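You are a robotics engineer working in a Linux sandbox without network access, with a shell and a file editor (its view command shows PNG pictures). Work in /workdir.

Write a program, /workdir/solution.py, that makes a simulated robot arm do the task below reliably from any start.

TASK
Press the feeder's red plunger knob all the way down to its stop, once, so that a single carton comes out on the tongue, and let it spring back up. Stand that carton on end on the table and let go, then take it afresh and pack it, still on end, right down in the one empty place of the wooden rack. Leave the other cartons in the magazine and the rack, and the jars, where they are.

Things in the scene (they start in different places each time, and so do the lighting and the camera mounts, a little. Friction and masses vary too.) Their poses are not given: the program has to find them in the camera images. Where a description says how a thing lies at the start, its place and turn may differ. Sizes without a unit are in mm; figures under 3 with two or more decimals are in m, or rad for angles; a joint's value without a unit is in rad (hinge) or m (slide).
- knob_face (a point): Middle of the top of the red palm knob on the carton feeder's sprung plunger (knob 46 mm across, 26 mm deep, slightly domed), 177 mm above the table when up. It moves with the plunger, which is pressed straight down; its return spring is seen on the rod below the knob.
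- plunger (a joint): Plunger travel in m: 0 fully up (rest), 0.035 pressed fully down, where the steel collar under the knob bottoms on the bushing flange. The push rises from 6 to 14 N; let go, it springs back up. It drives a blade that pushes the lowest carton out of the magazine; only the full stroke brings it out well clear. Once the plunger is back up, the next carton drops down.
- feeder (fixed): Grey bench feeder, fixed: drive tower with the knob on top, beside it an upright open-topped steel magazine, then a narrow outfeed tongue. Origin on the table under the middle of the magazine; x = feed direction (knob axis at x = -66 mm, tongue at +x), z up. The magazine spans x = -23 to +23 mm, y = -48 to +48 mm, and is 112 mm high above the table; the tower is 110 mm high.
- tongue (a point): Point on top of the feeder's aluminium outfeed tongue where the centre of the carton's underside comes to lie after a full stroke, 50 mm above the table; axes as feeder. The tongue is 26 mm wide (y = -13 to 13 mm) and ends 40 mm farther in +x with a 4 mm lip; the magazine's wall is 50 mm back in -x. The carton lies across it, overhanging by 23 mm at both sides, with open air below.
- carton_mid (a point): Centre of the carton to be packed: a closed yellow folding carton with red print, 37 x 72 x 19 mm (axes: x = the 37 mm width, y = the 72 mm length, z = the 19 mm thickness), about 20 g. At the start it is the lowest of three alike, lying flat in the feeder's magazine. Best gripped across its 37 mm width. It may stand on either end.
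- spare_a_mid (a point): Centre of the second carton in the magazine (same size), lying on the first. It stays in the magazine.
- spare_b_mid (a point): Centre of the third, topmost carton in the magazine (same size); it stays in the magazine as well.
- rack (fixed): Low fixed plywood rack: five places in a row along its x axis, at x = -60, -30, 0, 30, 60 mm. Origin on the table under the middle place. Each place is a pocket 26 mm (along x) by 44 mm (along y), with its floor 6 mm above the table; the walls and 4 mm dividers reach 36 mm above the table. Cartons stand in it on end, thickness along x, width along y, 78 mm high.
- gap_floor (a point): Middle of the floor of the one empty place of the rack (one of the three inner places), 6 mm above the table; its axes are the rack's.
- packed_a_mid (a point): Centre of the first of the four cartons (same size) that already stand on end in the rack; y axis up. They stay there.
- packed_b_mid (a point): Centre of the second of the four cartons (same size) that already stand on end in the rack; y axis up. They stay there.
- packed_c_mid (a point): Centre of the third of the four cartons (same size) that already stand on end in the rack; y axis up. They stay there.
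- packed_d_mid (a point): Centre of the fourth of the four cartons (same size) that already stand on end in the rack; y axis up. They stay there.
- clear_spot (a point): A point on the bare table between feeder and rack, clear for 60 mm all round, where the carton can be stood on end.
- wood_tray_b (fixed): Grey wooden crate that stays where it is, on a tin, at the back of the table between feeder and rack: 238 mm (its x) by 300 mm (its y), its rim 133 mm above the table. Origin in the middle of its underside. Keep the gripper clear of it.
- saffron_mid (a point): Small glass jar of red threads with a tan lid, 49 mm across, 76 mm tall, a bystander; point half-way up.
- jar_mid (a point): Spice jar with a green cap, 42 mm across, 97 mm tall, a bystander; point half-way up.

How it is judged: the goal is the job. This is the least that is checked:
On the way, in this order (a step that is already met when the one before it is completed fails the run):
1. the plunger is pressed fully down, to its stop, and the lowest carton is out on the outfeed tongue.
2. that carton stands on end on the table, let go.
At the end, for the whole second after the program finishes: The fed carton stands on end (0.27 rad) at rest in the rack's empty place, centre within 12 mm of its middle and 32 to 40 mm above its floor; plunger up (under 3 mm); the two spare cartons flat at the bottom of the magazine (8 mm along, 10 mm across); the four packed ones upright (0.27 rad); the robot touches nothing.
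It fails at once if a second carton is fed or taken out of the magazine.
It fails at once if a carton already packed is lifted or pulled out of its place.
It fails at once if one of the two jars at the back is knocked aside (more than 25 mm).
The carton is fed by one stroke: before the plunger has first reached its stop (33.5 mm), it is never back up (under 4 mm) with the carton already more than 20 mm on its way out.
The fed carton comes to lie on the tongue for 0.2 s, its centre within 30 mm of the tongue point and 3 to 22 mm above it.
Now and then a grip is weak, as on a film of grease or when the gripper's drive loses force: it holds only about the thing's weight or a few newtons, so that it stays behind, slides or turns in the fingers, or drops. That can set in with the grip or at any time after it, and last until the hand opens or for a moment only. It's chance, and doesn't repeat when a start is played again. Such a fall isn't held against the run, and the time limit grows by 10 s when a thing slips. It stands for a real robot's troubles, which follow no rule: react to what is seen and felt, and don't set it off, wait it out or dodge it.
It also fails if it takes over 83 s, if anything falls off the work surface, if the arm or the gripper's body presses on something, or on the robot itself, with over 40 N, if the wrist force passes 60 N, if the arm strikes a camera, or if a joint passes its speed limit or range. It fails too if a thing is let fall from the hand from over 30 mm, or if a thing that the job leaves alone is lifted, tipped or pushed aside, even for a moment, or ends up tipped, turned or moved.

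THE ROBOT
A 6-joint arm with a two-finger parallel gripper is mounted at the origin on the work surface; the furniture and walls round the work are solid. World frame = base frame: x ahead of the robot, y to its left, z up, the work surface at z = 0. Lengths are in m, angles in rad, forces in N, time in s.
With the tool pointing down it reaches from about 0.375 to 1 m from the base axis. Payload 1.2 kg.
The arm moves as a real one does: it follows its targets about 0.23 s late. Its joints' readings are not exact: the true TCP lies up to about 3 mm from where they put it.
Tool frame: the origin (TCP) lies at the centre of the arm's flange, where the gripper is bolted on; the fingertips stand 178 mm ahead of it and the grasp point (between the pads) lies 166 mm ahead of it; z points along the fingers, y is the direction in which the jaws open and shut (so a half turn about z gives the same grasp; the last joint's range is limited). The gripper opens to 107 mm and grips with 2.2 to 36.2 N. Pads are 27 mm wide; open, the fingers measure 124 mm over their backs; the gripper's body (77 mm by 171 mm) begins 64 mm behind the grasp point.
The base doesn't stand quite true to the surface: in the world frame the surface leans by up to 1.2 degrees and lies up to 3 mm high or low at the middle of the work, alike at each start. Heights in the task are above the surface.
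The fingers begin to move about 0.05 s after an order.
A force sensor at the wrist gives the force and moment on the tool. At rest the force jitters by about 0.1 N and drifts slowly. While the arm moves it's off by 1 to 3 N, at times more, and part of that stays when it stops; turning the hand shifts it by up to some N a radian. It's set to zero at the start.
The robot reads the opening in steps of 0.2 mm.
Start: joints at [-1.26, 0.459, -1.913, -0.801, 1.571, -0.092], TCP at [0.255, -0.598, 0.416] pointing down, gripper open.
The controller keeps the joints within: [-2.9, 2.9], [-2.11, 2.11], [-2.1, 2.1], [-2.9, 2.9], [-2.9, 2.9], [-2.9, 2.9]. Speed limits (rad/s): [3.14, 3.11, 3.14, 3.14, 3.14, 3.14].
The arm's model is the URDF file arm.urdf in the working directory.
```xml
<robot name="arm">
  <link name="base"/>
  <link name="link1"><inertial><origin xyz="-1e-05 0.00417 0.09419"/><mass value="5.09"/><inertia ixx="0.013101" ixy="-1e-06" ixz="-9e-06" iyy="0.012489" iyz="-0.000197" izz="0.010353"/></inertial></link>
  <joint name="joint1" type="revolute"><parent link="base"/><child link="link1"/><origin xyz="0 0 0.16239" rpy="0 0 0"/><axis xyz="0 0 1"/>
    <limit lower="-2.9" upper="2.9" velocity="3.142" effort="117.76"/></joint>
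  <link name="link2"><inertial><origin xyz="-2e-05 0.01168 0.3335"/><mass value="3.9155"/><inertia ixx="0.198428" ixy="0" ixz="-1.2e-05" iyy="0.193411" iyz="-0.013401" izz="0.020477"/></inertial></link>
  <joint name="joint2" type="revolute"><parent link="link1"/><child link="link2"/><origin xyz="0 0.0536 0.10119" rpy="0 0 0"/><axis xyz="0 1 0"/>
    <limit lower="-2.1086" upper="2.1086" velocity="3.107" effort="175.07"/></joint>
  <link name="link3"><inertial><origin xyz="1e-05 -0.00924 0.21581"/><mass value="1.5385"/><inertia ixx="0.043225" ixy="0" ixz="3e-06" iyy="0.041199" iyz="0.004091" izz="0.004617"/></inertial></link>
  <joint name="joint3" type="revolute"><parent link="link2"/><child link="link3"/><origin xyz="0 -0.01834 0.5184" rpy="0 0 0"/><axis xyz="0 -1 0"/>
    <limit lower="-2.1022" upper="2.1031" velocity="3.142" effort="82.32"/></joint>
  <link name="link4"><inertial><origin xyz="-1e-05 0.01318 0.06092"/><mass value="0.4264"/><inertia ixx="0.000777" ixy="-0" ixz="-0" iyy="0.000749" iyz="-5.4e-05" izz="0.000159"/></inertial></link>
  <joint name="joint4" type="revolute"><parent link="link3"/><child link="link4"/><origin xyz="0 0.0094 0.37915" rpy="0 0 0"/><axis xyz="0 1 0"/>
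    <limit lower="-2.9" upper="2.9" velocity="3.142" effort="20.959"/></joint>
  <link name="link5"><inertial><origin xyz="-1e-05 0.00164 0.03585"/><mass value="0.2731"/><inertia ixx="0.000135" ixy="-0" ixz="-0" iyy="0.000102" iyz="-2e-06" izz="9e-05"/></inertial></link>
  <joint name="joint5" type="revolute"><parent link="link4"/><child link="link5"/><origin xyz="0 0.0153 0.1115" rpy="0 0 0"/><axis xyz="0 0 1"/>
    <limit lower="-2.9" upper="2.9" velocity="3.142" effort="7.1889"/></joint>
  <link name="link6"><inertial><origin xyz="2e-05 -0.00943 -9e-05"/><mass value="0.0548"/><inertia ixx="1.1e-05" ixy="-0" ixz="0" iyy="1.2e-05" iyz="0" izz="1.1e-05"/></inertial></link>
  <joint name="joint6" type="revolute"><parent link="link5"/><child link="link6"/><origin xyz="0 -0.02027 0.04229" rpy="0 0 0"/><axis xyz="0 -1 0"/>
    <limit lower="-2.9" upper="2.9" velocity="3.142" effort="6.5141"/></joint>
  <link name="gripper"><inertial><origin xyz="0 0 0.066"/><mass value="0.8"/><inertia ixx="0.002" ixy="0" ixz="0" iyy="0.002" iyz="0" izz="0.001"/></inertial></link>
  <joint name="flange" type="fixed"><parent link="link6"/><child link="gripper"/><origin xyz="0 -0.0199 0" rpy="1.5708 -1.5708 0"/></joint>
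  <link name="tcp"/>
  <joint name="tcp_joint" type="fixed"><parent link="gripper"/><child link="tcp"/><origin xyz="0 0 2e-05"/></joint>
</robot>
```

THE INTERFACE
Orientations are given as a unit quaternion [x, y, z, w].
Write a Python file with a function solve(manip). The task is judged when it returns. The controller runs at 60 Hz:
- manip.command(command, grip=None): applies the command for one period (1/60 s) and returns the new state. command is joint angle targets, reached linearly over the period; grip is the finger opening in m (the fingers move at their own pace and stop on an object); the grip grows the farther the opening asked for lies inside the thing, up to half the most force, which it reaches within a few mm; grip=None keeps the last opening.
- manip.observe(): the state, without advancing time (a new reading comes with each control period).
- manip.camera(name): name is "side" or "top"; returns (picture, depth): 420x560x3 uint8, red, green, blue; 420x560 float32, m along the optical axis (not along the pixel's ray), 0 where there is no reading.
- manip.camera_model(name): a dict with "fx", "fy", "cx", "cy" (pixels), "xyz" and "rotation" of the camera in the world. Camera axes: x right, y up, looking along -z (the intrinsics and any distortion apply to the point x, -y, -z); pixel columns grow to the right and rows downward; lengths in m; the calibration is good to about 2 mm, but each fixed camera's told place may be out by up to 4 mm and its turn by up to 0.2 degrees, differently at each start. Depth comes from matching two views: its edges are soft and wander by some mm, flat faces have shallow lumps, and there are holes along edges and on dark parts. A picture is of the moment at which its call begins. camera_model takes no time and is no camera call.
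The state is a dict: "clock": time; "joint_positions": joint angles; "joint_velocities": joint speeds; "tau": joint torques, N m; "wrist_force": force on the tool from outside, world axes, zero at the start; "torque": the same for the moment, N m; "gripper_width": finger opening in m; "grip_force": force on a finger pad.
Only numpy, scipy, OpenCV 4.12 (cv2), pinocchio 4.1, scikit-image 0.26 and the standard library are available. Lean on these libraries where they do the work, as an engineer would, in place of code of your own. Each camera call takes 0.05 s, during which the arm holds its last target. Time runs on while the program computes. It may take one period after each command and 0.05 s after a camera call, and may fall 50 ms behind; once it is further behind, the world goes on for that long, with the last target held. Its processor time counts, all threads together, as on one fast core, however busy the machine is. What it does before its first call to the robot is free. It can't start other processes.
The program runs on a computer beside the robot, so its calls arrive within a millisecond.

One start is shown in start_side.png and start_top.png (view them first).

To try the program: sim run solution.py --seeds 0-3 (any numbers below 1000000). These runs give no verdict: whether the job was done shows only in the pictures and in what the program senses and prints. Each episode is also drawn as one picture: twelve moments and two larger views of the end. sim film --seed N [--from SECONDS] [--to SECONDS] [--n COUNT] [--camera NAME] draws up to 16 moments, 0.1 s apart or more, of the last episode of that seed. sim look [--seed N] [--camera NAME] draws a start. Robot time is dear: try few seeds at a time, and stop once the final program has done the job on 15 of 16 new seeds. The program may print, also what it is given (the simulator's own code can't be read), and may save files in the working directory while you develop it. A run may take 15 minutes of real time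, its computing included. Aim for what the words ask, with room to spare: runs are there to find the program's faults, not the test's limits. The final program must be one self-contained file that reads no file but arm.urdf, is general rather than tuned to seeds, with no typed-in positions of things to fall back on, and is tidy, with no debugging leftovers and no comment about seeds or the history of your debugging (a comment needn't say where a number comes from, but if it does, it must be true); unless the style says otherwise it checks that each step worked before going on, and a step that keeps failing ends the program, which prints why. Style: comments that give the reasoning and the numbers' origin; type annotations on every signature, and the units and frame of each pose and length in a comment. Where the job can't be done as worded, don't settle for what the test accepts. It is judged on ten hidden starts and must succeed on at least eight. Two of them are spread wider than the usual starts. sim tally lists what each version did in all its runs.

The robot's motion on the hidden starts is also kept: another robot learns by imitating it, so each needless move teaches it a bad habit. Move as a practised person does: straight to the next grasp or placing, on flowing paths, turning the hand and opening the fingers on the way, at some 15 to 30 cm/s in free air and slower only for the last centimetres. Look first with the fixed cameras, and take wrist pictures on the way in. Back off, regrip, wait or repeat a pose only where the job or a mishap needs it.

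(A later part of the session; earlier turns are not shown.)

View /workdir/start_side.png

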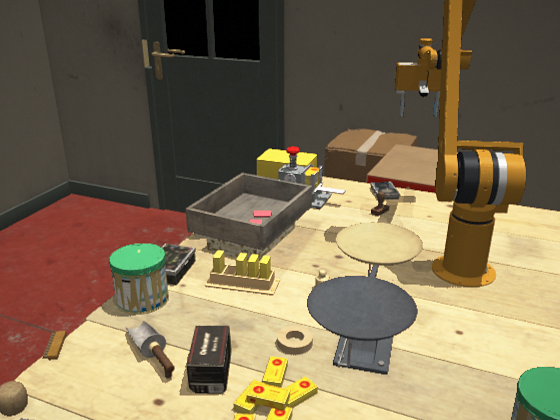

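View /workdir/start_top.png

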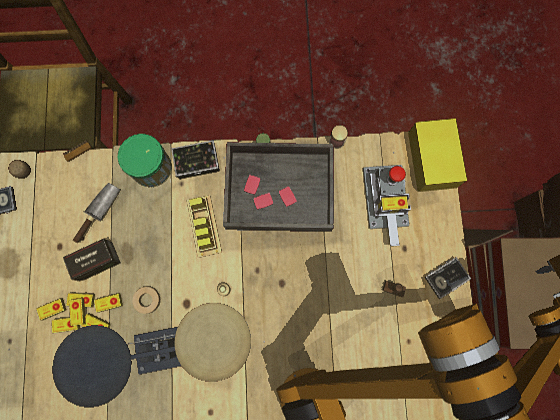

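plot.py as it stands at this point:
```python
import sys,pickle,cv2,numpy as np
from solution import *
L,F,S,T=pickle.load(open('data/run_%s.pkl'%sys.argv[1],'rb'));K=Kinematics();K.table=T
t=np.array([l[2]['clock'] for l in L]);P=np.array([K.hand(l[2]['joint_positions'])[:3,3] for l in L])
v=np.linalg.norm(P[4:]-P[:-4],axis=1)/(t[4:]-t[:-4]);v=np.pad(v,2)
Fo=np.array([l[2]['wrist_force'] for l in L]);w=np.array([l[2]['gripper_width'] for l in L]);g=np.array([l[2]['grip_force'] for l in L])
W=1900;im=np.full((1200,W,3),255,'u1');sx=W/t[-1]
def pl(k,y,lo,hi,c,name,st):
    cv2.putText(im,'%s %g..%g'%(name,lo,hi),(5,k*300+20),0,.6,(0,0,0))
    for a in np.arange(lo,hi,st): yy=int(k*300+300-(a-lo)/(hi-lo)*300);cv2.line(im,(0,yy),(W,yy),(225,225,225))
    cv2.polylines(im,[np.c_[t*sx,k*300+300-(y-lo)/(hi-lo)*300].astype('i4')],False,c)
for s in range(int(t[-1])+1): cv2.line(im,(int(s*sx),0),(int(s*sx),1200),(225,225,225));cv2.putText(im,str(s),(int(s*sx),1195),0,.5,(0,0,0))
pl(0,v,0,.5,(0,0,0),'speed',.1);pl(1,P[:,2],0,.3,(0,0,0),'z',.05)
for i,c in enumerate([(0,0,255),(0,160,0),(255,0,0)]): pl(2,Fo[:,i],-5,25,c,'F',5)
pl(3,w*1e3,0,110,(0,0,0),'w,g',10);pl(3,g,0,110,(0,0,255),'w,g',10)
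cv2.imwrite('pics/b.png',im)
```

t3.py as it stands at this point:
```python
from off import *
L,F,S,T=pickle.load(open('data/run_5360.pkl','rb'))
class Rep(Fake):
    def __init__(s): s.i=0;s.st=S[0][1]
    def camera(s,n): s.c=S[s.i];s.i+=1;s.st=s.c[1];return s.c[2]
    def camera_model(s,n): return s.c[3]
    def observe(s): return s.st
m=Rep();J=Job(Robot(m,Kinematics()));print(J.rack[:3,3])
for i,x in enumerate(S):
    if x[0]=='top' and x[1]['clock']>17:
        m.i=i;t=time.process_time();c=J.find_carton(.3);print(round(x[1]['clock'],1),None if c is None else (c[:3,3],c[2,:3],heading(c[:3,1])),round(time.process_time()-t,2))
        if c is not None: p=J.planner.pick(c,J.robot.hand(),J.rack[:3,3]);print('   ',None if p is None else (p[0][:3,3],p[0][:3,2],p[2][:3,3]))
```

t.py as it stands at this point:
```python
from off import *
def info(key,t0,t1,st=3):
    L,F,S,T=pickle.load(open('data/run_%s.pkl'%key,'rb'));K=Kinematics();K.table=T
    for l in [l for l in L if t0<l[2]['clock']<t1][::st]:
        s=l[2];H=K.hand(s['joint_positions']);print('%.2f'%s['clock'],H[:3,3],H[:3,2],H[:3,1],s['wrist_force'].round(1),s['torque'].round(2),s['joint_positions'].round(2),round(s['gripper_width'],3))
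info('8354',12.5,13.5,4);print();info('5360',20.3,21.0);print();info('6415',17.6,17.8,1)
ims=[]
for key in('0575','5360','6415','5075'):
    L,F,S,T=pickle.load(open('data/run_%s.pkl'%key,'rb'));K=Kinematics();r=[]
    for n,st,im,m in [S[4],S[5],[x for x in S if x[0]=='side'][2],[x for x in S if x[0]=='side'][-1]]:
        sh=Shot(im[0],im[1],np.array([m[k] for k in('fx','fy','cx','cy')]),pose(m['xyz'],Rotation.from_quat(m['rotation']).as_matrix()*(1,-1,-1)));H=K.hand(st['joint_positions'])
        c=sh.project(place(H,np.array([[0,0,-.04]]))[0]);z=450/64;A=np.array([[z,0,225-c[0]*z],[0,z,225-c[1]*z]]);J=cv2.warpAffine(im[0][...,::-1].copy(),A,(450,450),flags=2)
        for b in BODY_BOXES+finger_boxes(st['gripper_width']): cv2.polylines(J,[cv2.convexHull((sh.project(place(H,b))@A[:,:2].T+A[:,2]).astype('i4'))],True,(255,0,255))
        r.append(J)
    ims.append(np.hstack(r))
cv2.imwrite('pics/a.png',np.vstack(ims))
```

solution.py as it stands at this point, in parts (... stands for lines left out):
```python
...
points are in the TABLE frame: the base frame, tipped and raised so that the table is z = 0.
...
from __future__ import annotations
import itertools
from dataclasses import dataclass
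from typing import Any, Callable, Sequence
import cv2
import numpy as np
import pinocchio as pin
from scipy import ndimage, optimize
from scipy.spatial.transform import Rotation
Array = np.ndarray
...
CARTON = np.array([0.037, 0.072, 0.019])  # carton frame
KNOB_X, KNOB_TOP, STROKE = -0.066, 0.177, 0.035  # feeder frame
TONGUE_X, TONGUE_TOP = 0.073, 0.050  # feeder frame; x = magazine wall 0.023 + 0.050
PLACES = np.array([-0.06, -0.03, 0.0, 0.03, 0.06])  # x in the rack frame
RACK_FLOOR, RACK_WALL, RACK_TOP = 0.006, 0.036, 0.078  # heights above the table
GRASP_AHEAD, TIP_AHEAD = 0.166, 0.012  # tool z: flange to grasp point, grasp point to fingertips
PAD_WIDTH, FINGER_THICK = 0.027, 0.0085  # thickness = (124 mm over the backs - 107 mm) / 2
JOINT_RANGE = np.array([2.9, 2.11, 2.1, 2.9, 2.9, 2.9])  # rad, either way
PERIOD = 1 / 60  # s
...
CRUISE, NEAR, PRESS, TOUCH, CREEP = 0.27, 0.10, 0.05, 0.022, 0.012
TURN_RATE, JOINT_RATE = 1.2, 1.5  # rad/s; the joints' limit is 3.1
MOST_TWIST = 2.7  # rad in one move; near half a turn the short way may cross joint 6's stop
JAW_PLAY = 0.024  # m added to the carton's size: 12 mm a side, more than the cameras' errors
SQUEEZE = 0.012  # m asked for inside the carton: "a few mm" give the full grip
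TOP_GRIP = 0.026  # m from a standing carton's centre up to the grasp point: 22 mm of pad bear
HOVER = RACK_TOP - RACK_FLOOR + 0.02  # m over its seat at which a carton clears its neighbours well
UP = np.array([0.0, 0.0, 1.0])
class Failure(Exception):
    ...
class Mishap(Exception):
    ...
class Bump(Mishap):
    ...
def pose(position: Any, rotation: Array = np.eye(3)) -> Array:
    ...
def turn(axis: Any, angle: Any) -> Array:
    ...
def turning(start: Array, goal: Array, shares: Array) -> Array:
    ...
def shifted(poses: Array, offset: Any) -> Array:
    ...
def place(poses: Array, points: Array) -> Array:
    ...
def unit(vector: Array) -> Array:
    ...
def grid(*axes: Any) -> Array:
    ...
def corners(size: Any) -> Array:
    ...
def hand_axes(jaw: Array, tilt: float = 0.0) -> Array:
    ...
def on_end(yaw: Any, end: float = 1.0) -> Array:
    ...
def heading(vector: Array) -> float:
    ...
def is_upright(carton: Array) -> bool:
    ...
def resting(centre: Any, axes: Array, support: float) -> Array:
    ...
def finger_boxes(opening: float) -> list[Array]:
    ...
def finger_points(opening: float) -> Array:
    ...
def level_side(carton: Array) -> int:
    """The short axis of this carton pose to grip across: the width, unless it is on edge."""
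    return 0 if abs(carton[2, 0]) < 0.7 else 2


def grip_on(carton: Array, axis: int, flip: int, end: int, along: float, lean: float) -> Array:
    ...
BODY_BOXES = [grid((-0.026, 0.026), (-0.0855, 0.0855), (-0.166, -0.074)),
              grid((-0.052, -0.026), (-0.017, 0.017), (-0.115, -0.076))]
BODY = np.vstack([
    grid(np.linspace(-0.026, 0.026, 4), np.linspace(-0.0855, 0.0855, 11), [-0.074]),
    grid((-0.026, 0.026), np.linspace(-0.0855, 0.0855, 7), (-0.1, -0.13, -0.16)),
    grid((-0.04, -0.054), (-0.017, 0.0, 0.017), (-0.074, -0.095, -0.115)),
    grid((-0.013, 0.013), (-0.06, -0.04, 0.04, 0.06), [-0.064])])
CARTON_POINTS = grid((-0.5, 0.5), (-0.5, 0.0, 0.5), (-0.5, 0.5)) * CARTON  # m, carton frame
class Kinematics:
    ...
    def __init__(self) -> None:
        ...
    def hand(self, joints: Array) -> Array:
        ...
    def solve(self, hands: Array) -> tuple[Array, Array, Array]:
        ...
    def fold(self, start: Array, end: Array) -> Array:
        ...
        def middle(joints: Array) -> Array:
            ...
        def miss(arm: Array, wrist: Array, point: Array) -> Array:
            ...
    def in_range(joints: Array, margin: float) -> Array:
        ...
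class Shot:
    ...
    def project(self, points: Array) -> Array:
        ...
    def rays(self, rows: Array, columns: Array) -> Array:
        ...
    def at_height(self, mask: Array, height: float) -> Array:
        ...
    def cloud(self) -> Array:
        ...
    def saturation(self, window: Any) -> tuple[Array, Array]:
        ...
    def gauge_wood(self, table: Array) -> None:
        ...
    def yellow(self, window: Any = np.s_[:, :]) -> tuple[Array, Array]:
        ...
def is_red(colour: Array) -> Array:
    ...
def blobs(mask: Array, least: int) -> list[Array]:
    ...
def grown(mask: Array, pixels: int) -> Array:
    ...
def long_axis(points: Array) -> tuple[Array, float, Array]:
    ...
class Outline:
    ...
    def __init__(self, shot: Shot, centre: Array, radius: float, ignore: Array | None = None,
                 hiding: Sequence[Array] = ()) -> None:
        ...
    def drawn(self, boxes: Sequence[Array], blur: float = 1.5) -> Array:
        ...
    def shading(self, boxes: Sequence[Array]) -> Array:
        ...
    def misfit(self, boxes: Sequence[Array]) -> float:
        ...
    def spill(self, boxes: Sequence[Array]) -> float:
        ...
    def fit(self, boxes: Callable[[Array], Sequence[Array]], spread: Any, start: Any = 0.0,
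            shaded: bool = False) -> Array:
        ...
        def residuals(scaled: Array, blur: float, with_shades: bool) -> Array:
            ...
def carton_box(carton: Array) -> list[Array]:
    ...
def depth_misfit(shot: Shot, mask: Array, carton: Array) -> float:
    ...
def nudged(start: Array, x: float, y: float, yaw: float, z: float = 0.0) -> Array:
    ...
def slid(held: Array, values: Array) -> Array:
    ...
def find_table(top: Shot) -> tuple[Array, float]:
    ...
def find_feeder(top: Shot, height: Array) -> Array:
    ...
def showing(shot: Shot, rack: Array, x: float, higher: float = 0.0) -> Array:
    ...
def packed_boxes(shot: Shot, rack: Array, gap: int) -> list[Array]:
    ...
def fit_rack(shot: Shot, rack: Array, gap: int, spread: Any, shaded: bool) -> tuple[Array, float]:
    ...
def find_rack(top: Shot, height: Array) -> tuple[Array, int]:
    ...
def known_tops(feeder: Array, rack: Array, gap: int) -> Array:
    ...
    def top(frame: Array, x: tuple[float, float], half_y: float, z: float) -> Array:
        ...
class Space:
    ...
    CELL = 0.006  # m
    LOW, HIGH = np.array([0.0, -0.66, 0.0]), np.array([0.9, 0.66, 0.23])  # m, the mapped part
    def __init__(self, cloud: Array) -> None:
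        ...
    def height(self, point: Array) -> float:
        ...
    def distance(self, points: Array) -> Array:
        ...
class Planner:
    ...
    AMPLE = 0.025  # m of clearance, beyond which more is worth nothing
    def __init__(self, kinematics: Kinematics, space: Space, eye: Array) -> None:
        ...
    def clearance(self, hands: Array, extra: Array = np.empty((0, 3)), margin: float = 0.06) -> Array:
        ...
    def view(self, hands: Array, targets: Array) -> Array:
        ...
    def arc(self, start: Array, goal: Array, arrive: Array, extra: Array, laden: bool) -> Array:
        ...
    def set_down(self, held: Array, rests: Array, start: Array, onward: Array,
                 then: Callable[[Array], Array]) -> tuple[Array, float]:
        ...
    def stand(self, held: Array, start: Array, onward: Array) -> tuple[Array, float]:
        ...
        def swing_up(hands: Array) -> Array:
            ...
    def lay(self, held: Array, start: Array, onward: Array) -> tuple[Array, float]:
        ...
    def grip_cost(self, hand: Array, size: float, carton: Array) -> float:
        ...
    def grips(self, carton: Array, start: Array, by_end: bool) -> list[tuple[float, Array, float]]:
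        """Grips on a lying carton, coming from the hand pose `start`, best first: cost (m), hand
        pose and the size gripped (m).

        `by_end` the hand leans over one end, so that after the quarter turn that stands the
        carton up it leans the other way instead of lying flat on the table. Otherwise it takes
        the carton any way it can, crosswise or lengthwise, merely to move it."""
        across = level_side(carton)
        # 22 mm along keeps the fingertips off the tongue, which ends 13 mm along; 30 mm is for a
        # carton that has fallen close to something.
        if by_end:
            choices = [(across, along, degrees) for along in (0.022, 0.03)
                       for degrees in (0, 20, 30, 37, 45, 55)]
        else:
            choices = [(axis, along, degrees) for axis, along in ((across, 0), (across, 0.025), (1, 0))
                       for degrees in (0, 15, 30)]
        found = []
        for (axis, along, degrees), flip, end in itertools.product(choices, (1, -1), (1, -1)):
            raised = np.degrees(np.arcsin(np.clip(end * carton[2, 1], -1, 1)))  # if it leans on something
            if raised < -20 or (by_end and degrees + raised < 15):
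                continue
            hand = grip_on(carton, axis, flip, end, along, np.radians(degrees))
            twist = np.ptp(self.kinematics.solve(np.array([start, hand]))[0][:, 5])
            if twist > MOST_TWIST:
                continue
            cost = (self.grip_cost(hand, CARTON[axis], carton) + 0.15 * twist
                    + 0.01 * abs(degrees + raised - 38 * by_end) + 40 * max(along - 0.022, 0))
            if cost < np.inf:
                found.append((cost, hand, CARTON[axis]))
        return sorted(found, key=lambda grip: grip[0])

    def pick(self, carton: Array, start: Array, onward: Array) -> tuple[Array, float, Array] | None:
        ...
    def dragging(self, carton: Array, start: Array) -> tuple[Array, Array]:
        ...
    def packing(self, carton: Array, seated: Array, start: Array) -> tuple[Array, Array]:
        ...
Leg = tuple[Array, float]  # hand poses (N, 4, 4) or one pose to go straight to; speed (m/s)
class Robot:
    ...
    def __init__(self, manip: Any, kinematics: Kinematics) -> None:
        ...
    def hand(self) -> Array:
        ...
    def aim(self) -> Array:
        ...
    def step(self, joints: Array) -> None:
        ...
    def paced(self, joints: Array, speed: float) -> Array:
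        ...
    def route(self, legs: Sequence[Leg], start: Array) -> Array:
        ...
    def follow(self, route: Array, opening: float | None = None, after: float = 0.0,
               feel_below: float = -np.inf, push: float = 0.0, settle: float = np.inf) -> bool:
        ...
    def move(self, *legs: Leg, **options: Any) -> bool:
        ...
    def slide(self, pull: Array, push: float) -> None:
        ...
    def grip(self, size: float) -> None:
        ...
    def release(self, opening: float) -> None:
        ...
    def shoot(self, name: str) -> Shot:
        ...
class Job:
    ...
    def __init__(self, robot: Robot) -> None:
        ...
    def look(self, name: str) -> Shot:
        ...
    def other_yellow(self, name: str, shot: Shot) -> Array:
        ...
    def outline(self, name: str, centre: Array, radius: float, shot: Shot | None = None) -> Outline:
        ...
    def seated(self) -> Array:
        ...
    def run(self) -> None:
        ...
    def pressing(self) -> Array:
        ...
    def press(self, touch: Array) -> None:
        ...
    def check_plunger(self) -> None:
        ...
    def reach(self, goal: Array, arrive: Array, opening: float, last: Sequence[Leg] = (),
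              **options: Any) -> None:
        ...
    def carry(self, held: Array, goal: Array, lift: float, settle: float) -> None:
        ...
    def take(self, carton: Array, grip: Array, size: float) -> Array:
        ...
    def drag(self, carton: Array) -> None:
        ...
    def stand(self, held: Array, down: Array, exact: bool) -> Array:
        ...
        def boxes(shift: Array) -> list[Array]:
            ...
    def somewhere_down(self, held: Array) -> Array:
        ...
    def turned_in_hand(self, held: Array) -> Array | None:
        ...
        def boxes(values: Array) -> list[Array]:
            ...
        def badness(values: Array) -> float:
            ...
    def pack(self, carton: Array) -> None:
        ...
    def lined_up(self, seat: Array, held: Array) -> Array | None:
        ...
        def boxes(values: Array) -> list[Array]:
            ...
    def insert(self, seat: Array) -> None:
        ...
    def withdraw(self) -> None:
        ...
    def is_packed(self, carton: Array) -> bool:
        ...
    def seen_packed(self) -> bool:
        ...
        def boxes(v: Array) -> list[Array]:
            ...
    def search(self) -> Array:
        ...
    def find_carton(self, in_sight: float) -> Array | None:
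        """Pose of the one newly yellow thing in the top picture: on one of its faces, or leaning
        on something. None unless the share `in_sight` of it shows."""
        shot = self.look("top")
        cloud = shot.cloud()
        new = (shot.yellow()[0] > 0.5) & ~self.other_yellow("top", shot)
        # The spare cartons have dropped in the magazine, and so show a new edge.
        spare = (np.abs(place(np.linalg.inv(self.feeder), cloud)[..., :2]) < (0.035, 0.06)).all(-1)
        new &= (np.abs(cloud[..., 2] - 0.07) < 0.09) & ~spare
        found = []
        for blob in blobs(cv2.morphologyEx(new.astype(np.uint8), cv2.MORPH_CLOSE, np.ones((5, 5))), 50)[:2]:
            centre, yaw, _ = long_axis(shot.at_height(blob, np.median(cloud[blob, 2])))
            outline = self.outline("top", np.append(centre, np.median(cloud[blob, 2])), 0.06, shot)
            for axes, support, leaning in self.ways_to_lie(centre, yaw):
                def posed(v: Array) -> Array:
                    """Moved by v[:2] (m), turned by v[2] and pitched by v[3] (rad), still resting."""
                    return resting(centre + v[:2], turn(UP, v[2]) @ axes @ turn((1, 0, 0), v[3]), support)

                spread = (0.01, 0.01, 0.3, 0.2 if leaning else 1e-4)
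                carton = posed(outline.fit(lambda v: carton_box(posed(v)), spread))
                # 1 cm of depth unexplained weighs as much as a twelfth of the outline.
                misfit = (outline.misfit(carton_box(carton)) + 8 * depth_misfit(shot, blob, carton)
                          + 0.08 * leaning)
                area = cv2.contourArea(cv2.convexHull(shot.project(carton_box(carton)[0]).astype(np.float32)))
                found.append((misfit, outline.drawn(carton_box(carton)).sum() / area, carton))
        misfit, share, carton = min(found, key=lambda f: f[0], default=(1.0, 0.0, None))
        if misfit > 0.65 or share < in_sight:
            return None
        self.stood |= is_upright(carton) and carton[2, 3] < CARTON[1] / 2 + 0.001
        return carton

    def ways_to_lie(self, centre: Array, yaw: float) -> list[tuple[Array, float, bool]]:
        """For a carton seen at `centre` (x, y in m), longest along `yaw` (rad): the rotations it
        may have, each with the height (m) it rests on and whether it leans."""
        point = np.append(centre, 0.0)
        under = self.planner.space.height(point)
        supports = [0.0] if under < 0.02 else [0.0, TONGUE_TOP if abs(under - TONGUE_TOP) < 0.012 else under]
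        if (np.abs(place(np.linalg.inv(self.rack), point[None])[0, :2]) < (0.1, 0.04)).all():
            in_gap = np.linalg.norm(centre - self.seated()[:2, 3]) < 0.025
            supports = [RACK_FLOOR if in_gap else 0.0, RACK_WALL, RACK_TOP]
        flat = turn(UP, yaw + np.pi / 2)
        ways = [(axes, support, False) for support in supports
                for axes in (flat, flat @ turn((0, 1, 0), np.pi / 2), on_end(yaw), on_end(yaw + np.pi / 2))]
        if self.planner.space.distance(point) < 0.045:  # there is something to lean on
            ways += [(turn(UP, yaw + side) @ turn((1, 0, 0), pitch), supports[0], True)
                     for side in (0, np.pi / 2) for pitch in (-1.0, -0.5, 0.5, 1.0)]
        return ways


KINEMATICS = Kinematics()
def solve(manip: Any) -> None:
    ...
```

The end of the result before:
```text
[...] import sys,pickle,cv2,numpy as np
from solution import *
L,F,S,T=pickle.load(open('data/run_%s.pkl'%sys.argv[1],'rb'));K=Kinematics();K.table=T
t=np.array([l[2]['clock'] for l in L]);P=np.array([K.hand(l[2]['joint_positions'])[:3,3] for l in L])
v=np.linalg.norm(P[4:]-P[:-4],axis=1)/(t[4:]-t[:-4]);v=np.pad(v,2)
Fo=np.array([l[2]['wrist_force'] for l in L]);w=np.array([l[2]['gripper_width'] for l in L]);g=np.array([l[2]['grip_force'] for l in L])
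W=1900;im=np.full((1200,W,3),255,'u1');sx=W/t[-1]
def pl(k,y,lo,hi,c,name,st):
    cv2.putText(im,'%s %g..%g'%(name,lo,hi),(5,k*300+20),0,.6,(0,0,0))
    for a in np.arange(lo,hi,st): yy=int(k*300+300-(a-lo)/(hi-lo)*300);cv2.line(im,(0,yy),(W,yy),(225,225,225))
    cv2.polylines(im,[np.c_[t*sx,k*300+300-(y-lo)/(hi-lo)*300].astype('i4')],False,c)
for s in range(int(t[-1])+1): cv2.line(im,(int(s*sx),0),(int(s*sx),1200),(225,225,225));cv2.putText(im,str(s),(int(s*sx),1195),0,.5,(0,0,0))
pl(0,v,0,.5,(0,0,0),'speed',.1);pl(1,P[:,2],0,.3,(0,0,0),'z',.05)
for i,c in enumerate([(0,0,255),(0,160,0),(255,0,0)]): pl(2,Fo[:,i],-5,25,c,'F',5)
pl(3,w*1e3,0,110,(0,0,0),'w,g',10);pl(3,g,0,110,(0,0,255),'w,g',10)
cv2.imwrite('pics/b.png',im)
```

```bash
cd /workdir && python - <<'E'
import pickle,cv2,numpy as np
from solution import *
L,F,S,T=pickle.load(open('data/run_5360.pkl','rb'))
t=[]
for n,st,(c,d),m in S:
    if not(st['clock']<1 or 16<st['clock']<25): continue
    sh=Shot(c,d,np.array([m[k] for k in("fx","fy","cx","cy")]),pose(m['xyz'],Rotation.from_quat(m['rotation']).as_matrix()*(1,-1,-1)))
    u,v=sh.project(np.array([.52,.39,.05])).astype(int)
    J=cv2.resize(c[v-45:v+45,u-45:u+45,::-1],(450,450),interpolation=cv2.INTER_CUBIC);cv2.putText(J,'%s %.1f'%(n,st['clock']),(2,15),0,.6,(0,255,0));t.append(J)
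while len(t)%4:t.append(t[0]*0)
cv2.imwrite('pics/a.png',np.vstack([np.hstack(t[i:i+4]) for i in range(0,len(t),4)]))
E
python plot.py 5360
```

View /workdir/pics/a.png

View /workdir/pics/b.png

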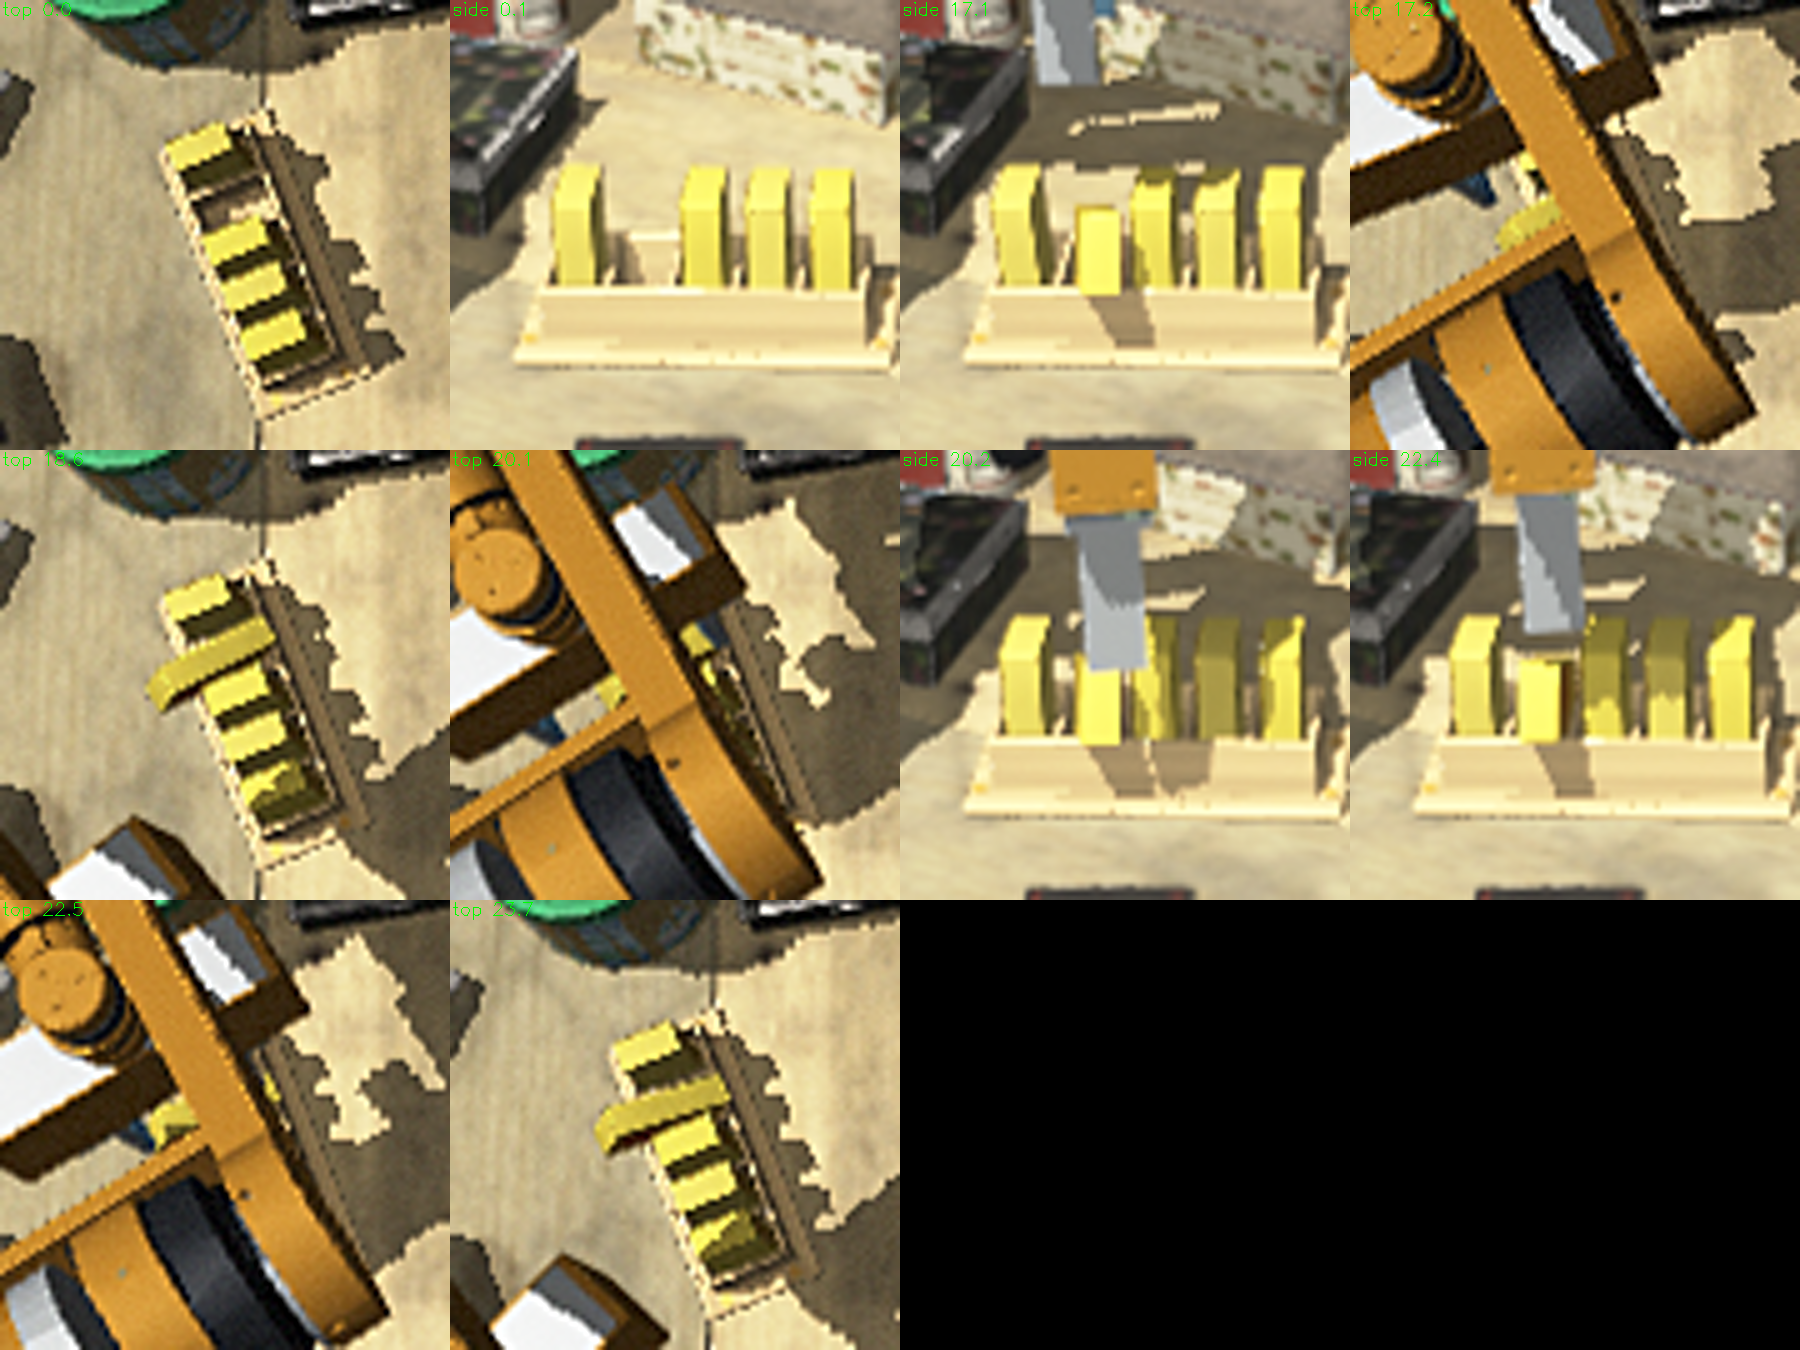

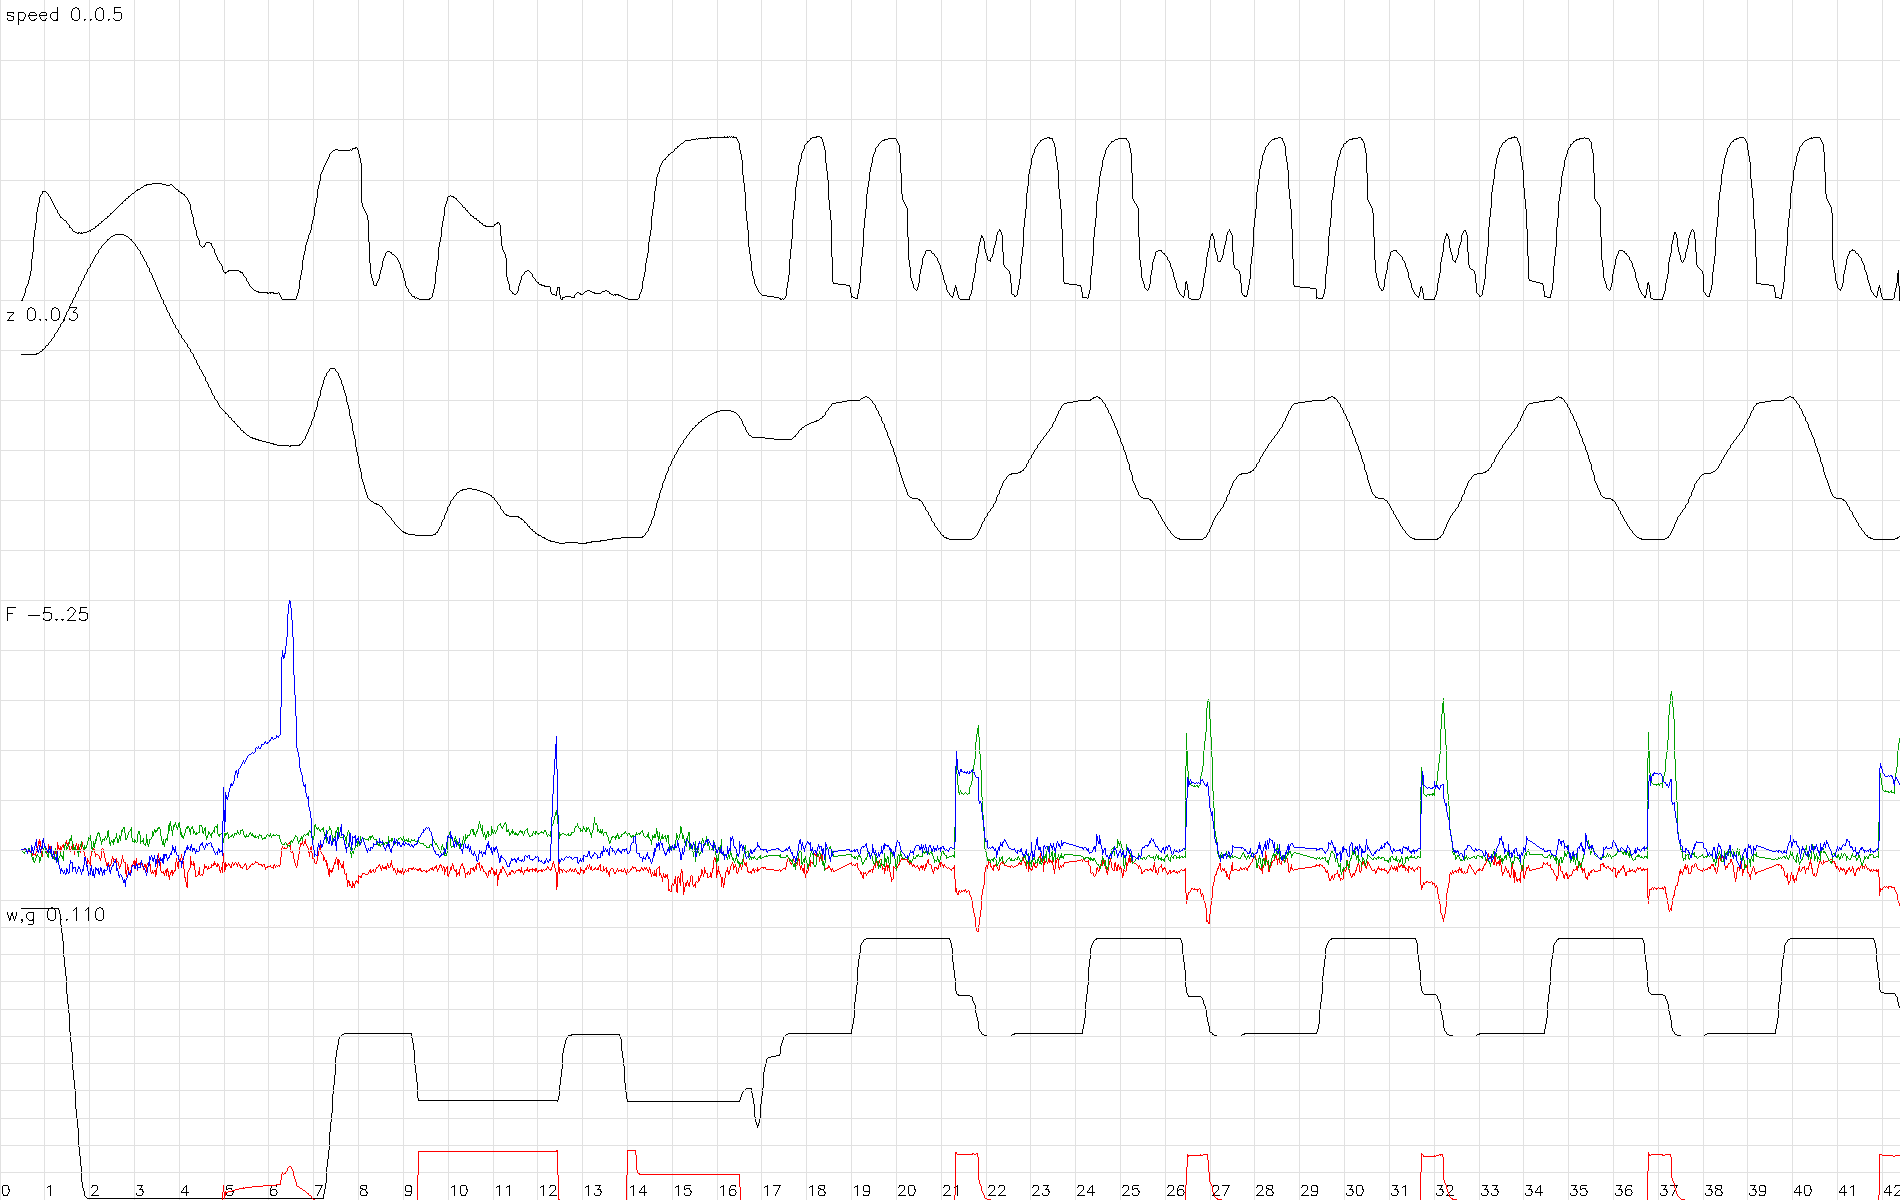

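```bash
cd /workdir && cat t3.py; cat off.py | head -40
```

```text
from off import *
L,F,S,T=pickle.load(open('data/run_5360.pkl','rb'))
class Rep(Fake):
    def __init__(s): s.i=0;s.st=S[0][1]
    def camera(s,n): s.c=S[s.i];s.i+=1;s.st=s.c[1];return s.c[2]
    def camera_model(s,n): return s.c[3]
    def observe(s): return s.st
m=Rep();J=Job(Robot(m,Kinematics()));print(J.rack[:3,3])
for i,x in enumerate(S):
    if x[0]=='top' and x[1]['clock']>17:
        m.i=i;t=time.process_time();c=J.find_carton(.3);print(round(x[1]['clock'],1),None if c is None else (c[:3,3],c[2,:3],heading(c[:3,1])),round(time.process_time()-t,2))
        if c is not None: p=J.planner.pick(c,J.robot.hand(),J.rack[:3,3]);print('   ',None if p is None else (p[0][:3,3],p[0][:3,2],p[2][:3,3]))
import sys,time,pickle,numpy as np,glob
from solution import *
import solution
np.set_printoptions(precision=3,suppress=True,linewidth=160)
class Fake:
    def __init__(s,d): s.d=d
    def camera(s,n): return s.d[n][0]
    def camera_model(s,n): return s.d[n+'_m']
    def observe(s): return s.d['s']
if __name__=='__main__':
  K=Kinematics()
  q=np.array([.3,.7,-1.5,2.2,-1.1,.8]);print(K.solve(K.hand(q)[None])[0])
  for f in sorted(glob.glob('data/s*.pkl')):
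    d=pickle.load(open(f,'rb'));t=time.process_time()
    try: J=Job(Robot(Fake(d),Kinematics()))
    except Failure as e: print(f,e);continue
    C=J.feeder@pose((TONGUE_X,0,TONGUE_TOP+.0095));h,w,s=J.planner.pick(C,J.pressing(),J.rack[:3,3]);cc=s@np.linalg.inv(h)@C;P=J.planner
    print(f,J.side_error*1e3,'tilt %.0f'%np.degrees(np.arcsin(h[1,2])),cc[:2,3],'yaw %.0f clr %.0f view %.0f'%(np.degrees(heading(s[:3,1])),1e3*P.clearance(s[None])[0],1e3*P.view(s[None],cc[:3,3])[0]),K.solve(np.array([h,s]))[0].ravel(),'%.2f'%(time.process_time()-t))
    o=Outline(J.first['top'],J.rack[:3,3]+.06*UP,.09)
    def bx(v): return [b+J.rack[:3,:2]@v[2*k:2*k+2] for k,b in enumerate(packed_boxes(o.shot,J.rack,J.gap))]
```

```bash
cd /workdir && cp solution.py data/sol_before_wedge.py && python - <<'E'
s=open('solution.py').read()
def r(a,b):
    global s
    assert s.count(a)==1,a
    s=s.replace(a,b)
r("return 0 if abs(carton[2, 0]) < 0.7 else 2","return 0 if abs(carton[2, 0]) < abs(carton[2, 2]) + 0.2 else 2")
r("""                    return resting(centre + v[:2], turn(UP, v[2]) @ axes @ turn((1, 0, 0), v[3]), support)
""","""                    pitch = turn(axes[:, level_side(axes)], v[3])
                    return resting(centre + v[:2], turn(UP, v[2]) @ pitch @ axes, support)
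""")
r("""        if (np.abs(place(np.linalg.inv(self.rack), point[None])[0, :2]) < (0.1, 0.04)).all():
            in_gap = np.linalg.norm(centre - self.seated()[:2, 3]) < 0.025
""","""        in_gap = np.linalg.norm(centre - self.seated()[:2, 3]) < 0.025
        if (np.abs(place(np.linalg.inv(self.rack), point[None])[0, :2]) < (0.1, 0.04)).all():
""")
r("""        if self.planner.space.distance(point) < 0.045:  # there is something to lean on
""","""        if in_gap:  # wedged on edge, a corner dipping into the 44 mm mouth of the pocket
            ways += [(self.rack[:3, :3] @ turn((1, 0, 0), pitch) @ turn((0, 1, 0), np.pi / 2),
                      RACK_WALL - 0.044 * abs(np.sin(pitch) * np.cos(pitch)), True)
                     for pitch in (-1.0, -0.5, 0.5, 1.0)]
        elif self.planner.space.distance(point) < 0.045:  # there is something to lean on
""")
r("""ends 13 mm along; 30 mm is for a
        # carton that has fallen close to something.""","""ends 13 mm along; further out is
        # for a carton that has fallen close to something.""")
r("for along in (0.022, 0.03)\n","for along in (0.022, 0.03, 0.038)\n")
open('solution.py','w').write(s)
E
sed -i 's/        found.append((misfit, outline/XX/' /dev/null
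cat > t4.py <<'E'
import solution,sys
src=open('solution.py').read().replace("                found.append((misfit, outline.drawn","                DBG.append((round(misfit,2),round(outline.misfit(carton_box(carton)),2),round(1e3*depth_misfit(shot,blob,carton),1),carton[:3,3],carton[2,:3]))\n                found.append((misfit, outline.drawn")
exec(src,solution.__dict__);solution.DBG=D=[]
from off import *
L,F,S,T=pickle.load(open('data/run_5360.pkl','rb'))
class Rep(Fake):
    def __init__(s): s.i=0;s.st=S[0][1]
    def camera(s,n): s.c=S[s.i];s.i+=1;s.st=s.c[1];return s.c[2]
    def camera_model(s,n): return s.c[3]
    def observe(s): return s.st
m=Rep();J=Job(Robot(m,Kinematics()));print(J.rack[:3,3],J.seated()[:3,3],J.rack[:3,1]);J.top_error=np.array([.001,.002,0])
for i,x in enumerate(S):
    if x[0]=='top' and any(abs(x[1]['clock']-t)<.4 for t in(18.6,23.7,29)):
        D.clear();m.i=i;t=time.process_time();c=J.find_carton(.3);print(round(x[1]['clock'],1),None if c is None else (c[:3,3],c[2,:3],heading(c[:3,1])),round(time.process_time()-t,2))
        for d in sorted(D,key=lambda d:d[0])[:4]:print('      ',d)
        if c is not None:
            print('  grips',[(round(g[0],2),g[1][:3,3],g[1][:3,2]) for g in J.planner.grips(c,J.robot.hand(),True)[:3]])
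            p=J.planner.pick(c,J.robot.hand(),J.rack[:3,3]);print('   ',None if p is None else (p[0][:3,3],p[0][:3,2],p[1],p[2][:3,3]))
E
python t4.py
```

```text
[0.509 0.38  0.   ] [0.537 0.391 0.042] [-0.368  0.93   0.   ]
18.6 (array([0.529, 0.397, 0.055]), array([-1., -0.,  0.]), -1.0358295036970862) 0.14
       (0.23, 0.16, 8.5, array([0.529, 0.397, 0.055]), array([-1., -0.,  0.]))
       (0.25, 0.13, 4.7, array([0.53 , 0.399, 0.049]), array([-0.909,  0.416,  0.   ]))
       (0.28, 0.13, 9.4, array([0.529, 0.398, 0.054]), array([-0.746,  0.666,  0.   ]))
       (0.29, 0.12, 11.6, array([0.529, 0.399, 0.052]), array([-0.809, -0.587,  0.   ]))
  grips [(np.float64(1.19), array([0.51, 0.43, 0.06]), array([ 0.174, -0.294, -0.94 ])), (np.float64(1.2), array([0.51, 0.43, 0.06]), array([ 0.174, -0.294, -0.94 ]))]
    (array([0.51, 0.43, 0.06]), array([ 0.174, -0.294, -0.94 ]), np.float64(0.019), array([0.379, 0.265, 0.074]))
23.7 (array([0.529, 0.399, 0.049]), array([-0.883,  0.47 ,  0.   ]), 1.9916838501001708) 0.14
       (0.24, 0.15, 11.5, array([0.529, 0.397, 0.055]), array([-1.,  0.,  0.]))
       (0.24, 0.11, 6.7, array([0.529, 0.398, 0.05 ]), array([-0.896,  0.444,  0.   ]))
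       (0.24, 0.11, 6.3, array([0.529, 0.399, 0.049]), array([-0.883,  0.47 ,  0.   ]))
       (0.32, 0.12, 15.1, array([0.53 , 0.398, 0.051]), array([-0.828, -0.56 ,  0.   ]))
  grips [(np.float64(1.07), array([0.518, 0.423, 0.068]), array([ 0.,  0., -1.])), (np.float64(1.12), array([0.518, 0.423, 0.068]), array([ 0.,  0., -1.])), (np.float64(1.36), array([0.515, 0.429, 0.072]), array([ 0.,  0., -1.]))]
    (array([0.518, 0.423, 0.068]), array([ 0.,  0., -1.]), np.float64(0.019), array([0.351, 0.356, 0.068]))
28.9 (array([0.53 , 0.397, 0.055]), array([-1.,  0.,  0.]), -1.177142389528949) 0.13
       (0.25, 0.18, 9.7, array([0.53 , 0.397, 0.055]), array([-1.,  0.,  0.]))
       (0.27, 0.14, 5.9, array([0.529, 0.399, 0.05 ]), array([-0.899,  0.438,  0.   ]))
       (0.27, 0.14, 5.9, array([0.529, 0.398, 0.05 ]), array([-0.863,  0.506,  0.   ]))
       (0.35, 0.18, 20.7, array([0.535, 0.404, 0.025]), array([-1., -0.,  0.]))
  grips []
    (array([0.53 , 0.397, 0.06 ]), array([ 0., -0., -1.]), np.float64(0.072), array([0.365, 0.33 , 0.023]))
sed: couldn't edit /dev/null: not a regular file
```

```bash
cd /workdir && python - <<'E'
s=open('solution.py').read()
def r(a,b):
    global s
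    assert s.count(a)==1,a
    s=s.replace(a,b)
r("for axes, support, leaning in self","for axes, support, doubt in self")
r("0.2 if leaning else 1e-4","0.2 if doubt else 1e-4")
r("""misfit = (outline.misfit(carton_box(carton)) + 8 * depth_misfit(shot, blob, carton)
                          + 0.08 * leaning)""","misfit = outline.misfit(carton_box(carton)) + 8 * depth_misfit(shot, blob, carton) + doubt")
r("list[tuple[Array, float, bool]]","list[tuple[Array, float, float]]")
r("""each with the height (m) it rests on and whether it leans.\"\"\"""","""each with the height (m) it rests on and a doubt to add to its misfit. That is
        zero for the level ones; the leaning ones are free to pitch, and so fit more easily.\"\"\"""")
r("[(axes, support, False) for","[(axes, support, 0.0) for")
r("np.cos(pitch)), True)","np.cos(pitch)), 0.02)")
r("supports[0], True)","supports[0], 0.08)")
open('solution.py','w').write(s)
E
python t4.py | grep -v '^      '; export OMP_NUM_THREADS=1; sim run dev.py --seeds 2
```

```text
[0.509 0.38  0.   ] [0.537 0.391 0.042] [-0.368  0.93   0.   ]
18.6 (array([0.53 , 0.399, 0.049]), array([-0.909,  0.416,  0.   ]), 2.16093092951043) 0.21
  grips [(np.float64(1.08), array([0.51 , 0.428, 0.07 ]), array([ 0.19 , -0.284, -0.94 ])), (np.float64(1.08), array([0.51 , 0.428, 0.07 ]), array([ 0.19 , -0.284, -0.94 ])), (np.float64(1.43), array([0.51 , 0.428, 0.07 ]), array([ 0.,  0., -1.]))]
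    (array([0.51 , 0.428, 0.07 ]), array([ 0.19 , -0.284, -0.94 ]), np.float64(0.019), array([0.409, 0.446, 0.076]))
23.7 (array([0.529, 0.399, 0.049]), array([-0.883,  0.47 ,  0.   ]), 1.9916838501001708) 0.2
  grips [(np.float64(1.07), array([0.518, 0.423, 0.068]), array([ 0.,  0., -1.])), (np.float64(1.12), array([0.518, 0.423, 0.068]), array([ 0.,  0., -1.])), (np.float64(1.36), array([0.515, 0.429, 0.072]), array([ 0.,  0., -1.]))]
    (array([0.518, 0.423, 0.068]), array([ 0.,  0., -1.]), np.float64(0.019), array([0.351, 0.356, 0.068]))
28.9 (array([0.529, 0.399, 0.05 ]), array([-0.899,  0.438,  0.   ]), 1.9960744123818814) 0.13
  grips [(np.float64(1.12), array([0.518, 0.423, 0.068]), array([ 0.,  0., -1.])), (np.float64(1.12), array([0.518, 0.423, 0.068]), array([ 0.,  0., -1.])), (np.float64(1.41), array([0.515, 0.43 , 0.072]), array([ 0.,  0., -1.]))]
    (array([0.518, 0.423, 0.068]), array([ 0.,  0., -1.]), np.float64(0.019), array([0.379, 0.266, 0.068]))
seed 2: ran (20.03 s, 0.55 s of it while the program computed)
  peaks (forces smoothed over 0.04 s; joint_speed as a share of its limit): {'wrist_N': 24.08, 'joint_speed': 0.39}
  printed:
    SCENARIO ('drop', 2, 2.4)
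     6.4 guarded True [ 509.3 -246.4  154.7] over 14.7
     11.2 fit turned_in_hand [ 2.  -0.  -1.3 -0.1] mf 0.10 n 44 sp 3
     12.3 guarded True [334.9 -55.4  58.1] over 12.1
     12.6 fit <genexpr> [0. 2.] mf 0.04 n 71 sp 2
     12.6 fit <genexpr> [1.2 2. ] mf 0.11 n 99 sp 6
    At 16.9 s the carton slipped out of the fingers.
     17.2 fit seen_packed [  3.   -3.  -16.1] mf 0.42 n 232 sp 89
     17.2 found None
     18.6 found (array([0.548 , 0.4078, 0.0455]), array([-0., -0.,  1.]), 'yaw 150')
    The carton lies hemmed in; drawing it into the open.
    Stopped: the carton lies where the gripper cannot get at it.
    key 5360
seed 2 drawn, picture: /workdir/pics/film_58_2.png
1 run
```

```bash
cd /workdir && cat > zoom.py <<'E'
import pickle,cv2,numpy as np,sys
from solution import *
L,F,S,T=pickle.load(open('data/run_%s.pkl'%sys.argv[1],'rb'))
t=[]
for n,st,(c,d),m in S:
    if not(float(sys.argv[2])<st['clock']<float(sys.argv[3])): continue
    sh=Shot(c,d,np.array([m[k] for k in("fx","fy","cx","cy")]),pose(m['xyz'],Rotation.from_quat(m['rotation']).as_matrix()*(1,-1,-1)))
    u,v=sh.project(np.array([.52,.39,.05])).astype(int)
    J=cv2.resize(c[v-45:v+45,u-45:u+45,::-1],(400,400),interpolation=cv2.INTER_CUBIC);cv2.putText(J,'%s %.1f'%(n,st['clock']),(2,15),0,.6,(0,255,0));t.append(J)
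while len(t)%4:t.append(t[0]*0)
cv2.imwrite('pics/a.png',np.vstack([np.hstack(t[i:i+4]) for i in range(0,len(t),4)]))
E
python zoom.py 5360 16 30; cp data/run_5360.pkl data/keep_58.pkl; python t4.py
```

View /workdir/pics/a.png

```text
[0.509 0.38  0.   ] [0.537 0.391 0.042] [-0.368  0.93   0.   ]
18.5 (array([0.548, 0.408, 0.046]), array([0., 0., 1.]), -2.092214818880214) 0.15
       (0.39, 0.22, 20.5, array([0.548, 0.408, 0.046]), array([0., 0., 1.]))
       (0.4, 0.22, 23.0, array([0.539, 0.397, 0.088]), array([-0., -0.,  1.]))
       (0.54, 0.42, 12.2, array([0.546, 0.407, 0.056]), array([-0.446,  0.895,  0.   ]))
       (0.64, 0.23, 51.2, array([0.555, 0.415, 0.016]), array([ 0., -0.,  1.]))
  grips []
    None
```

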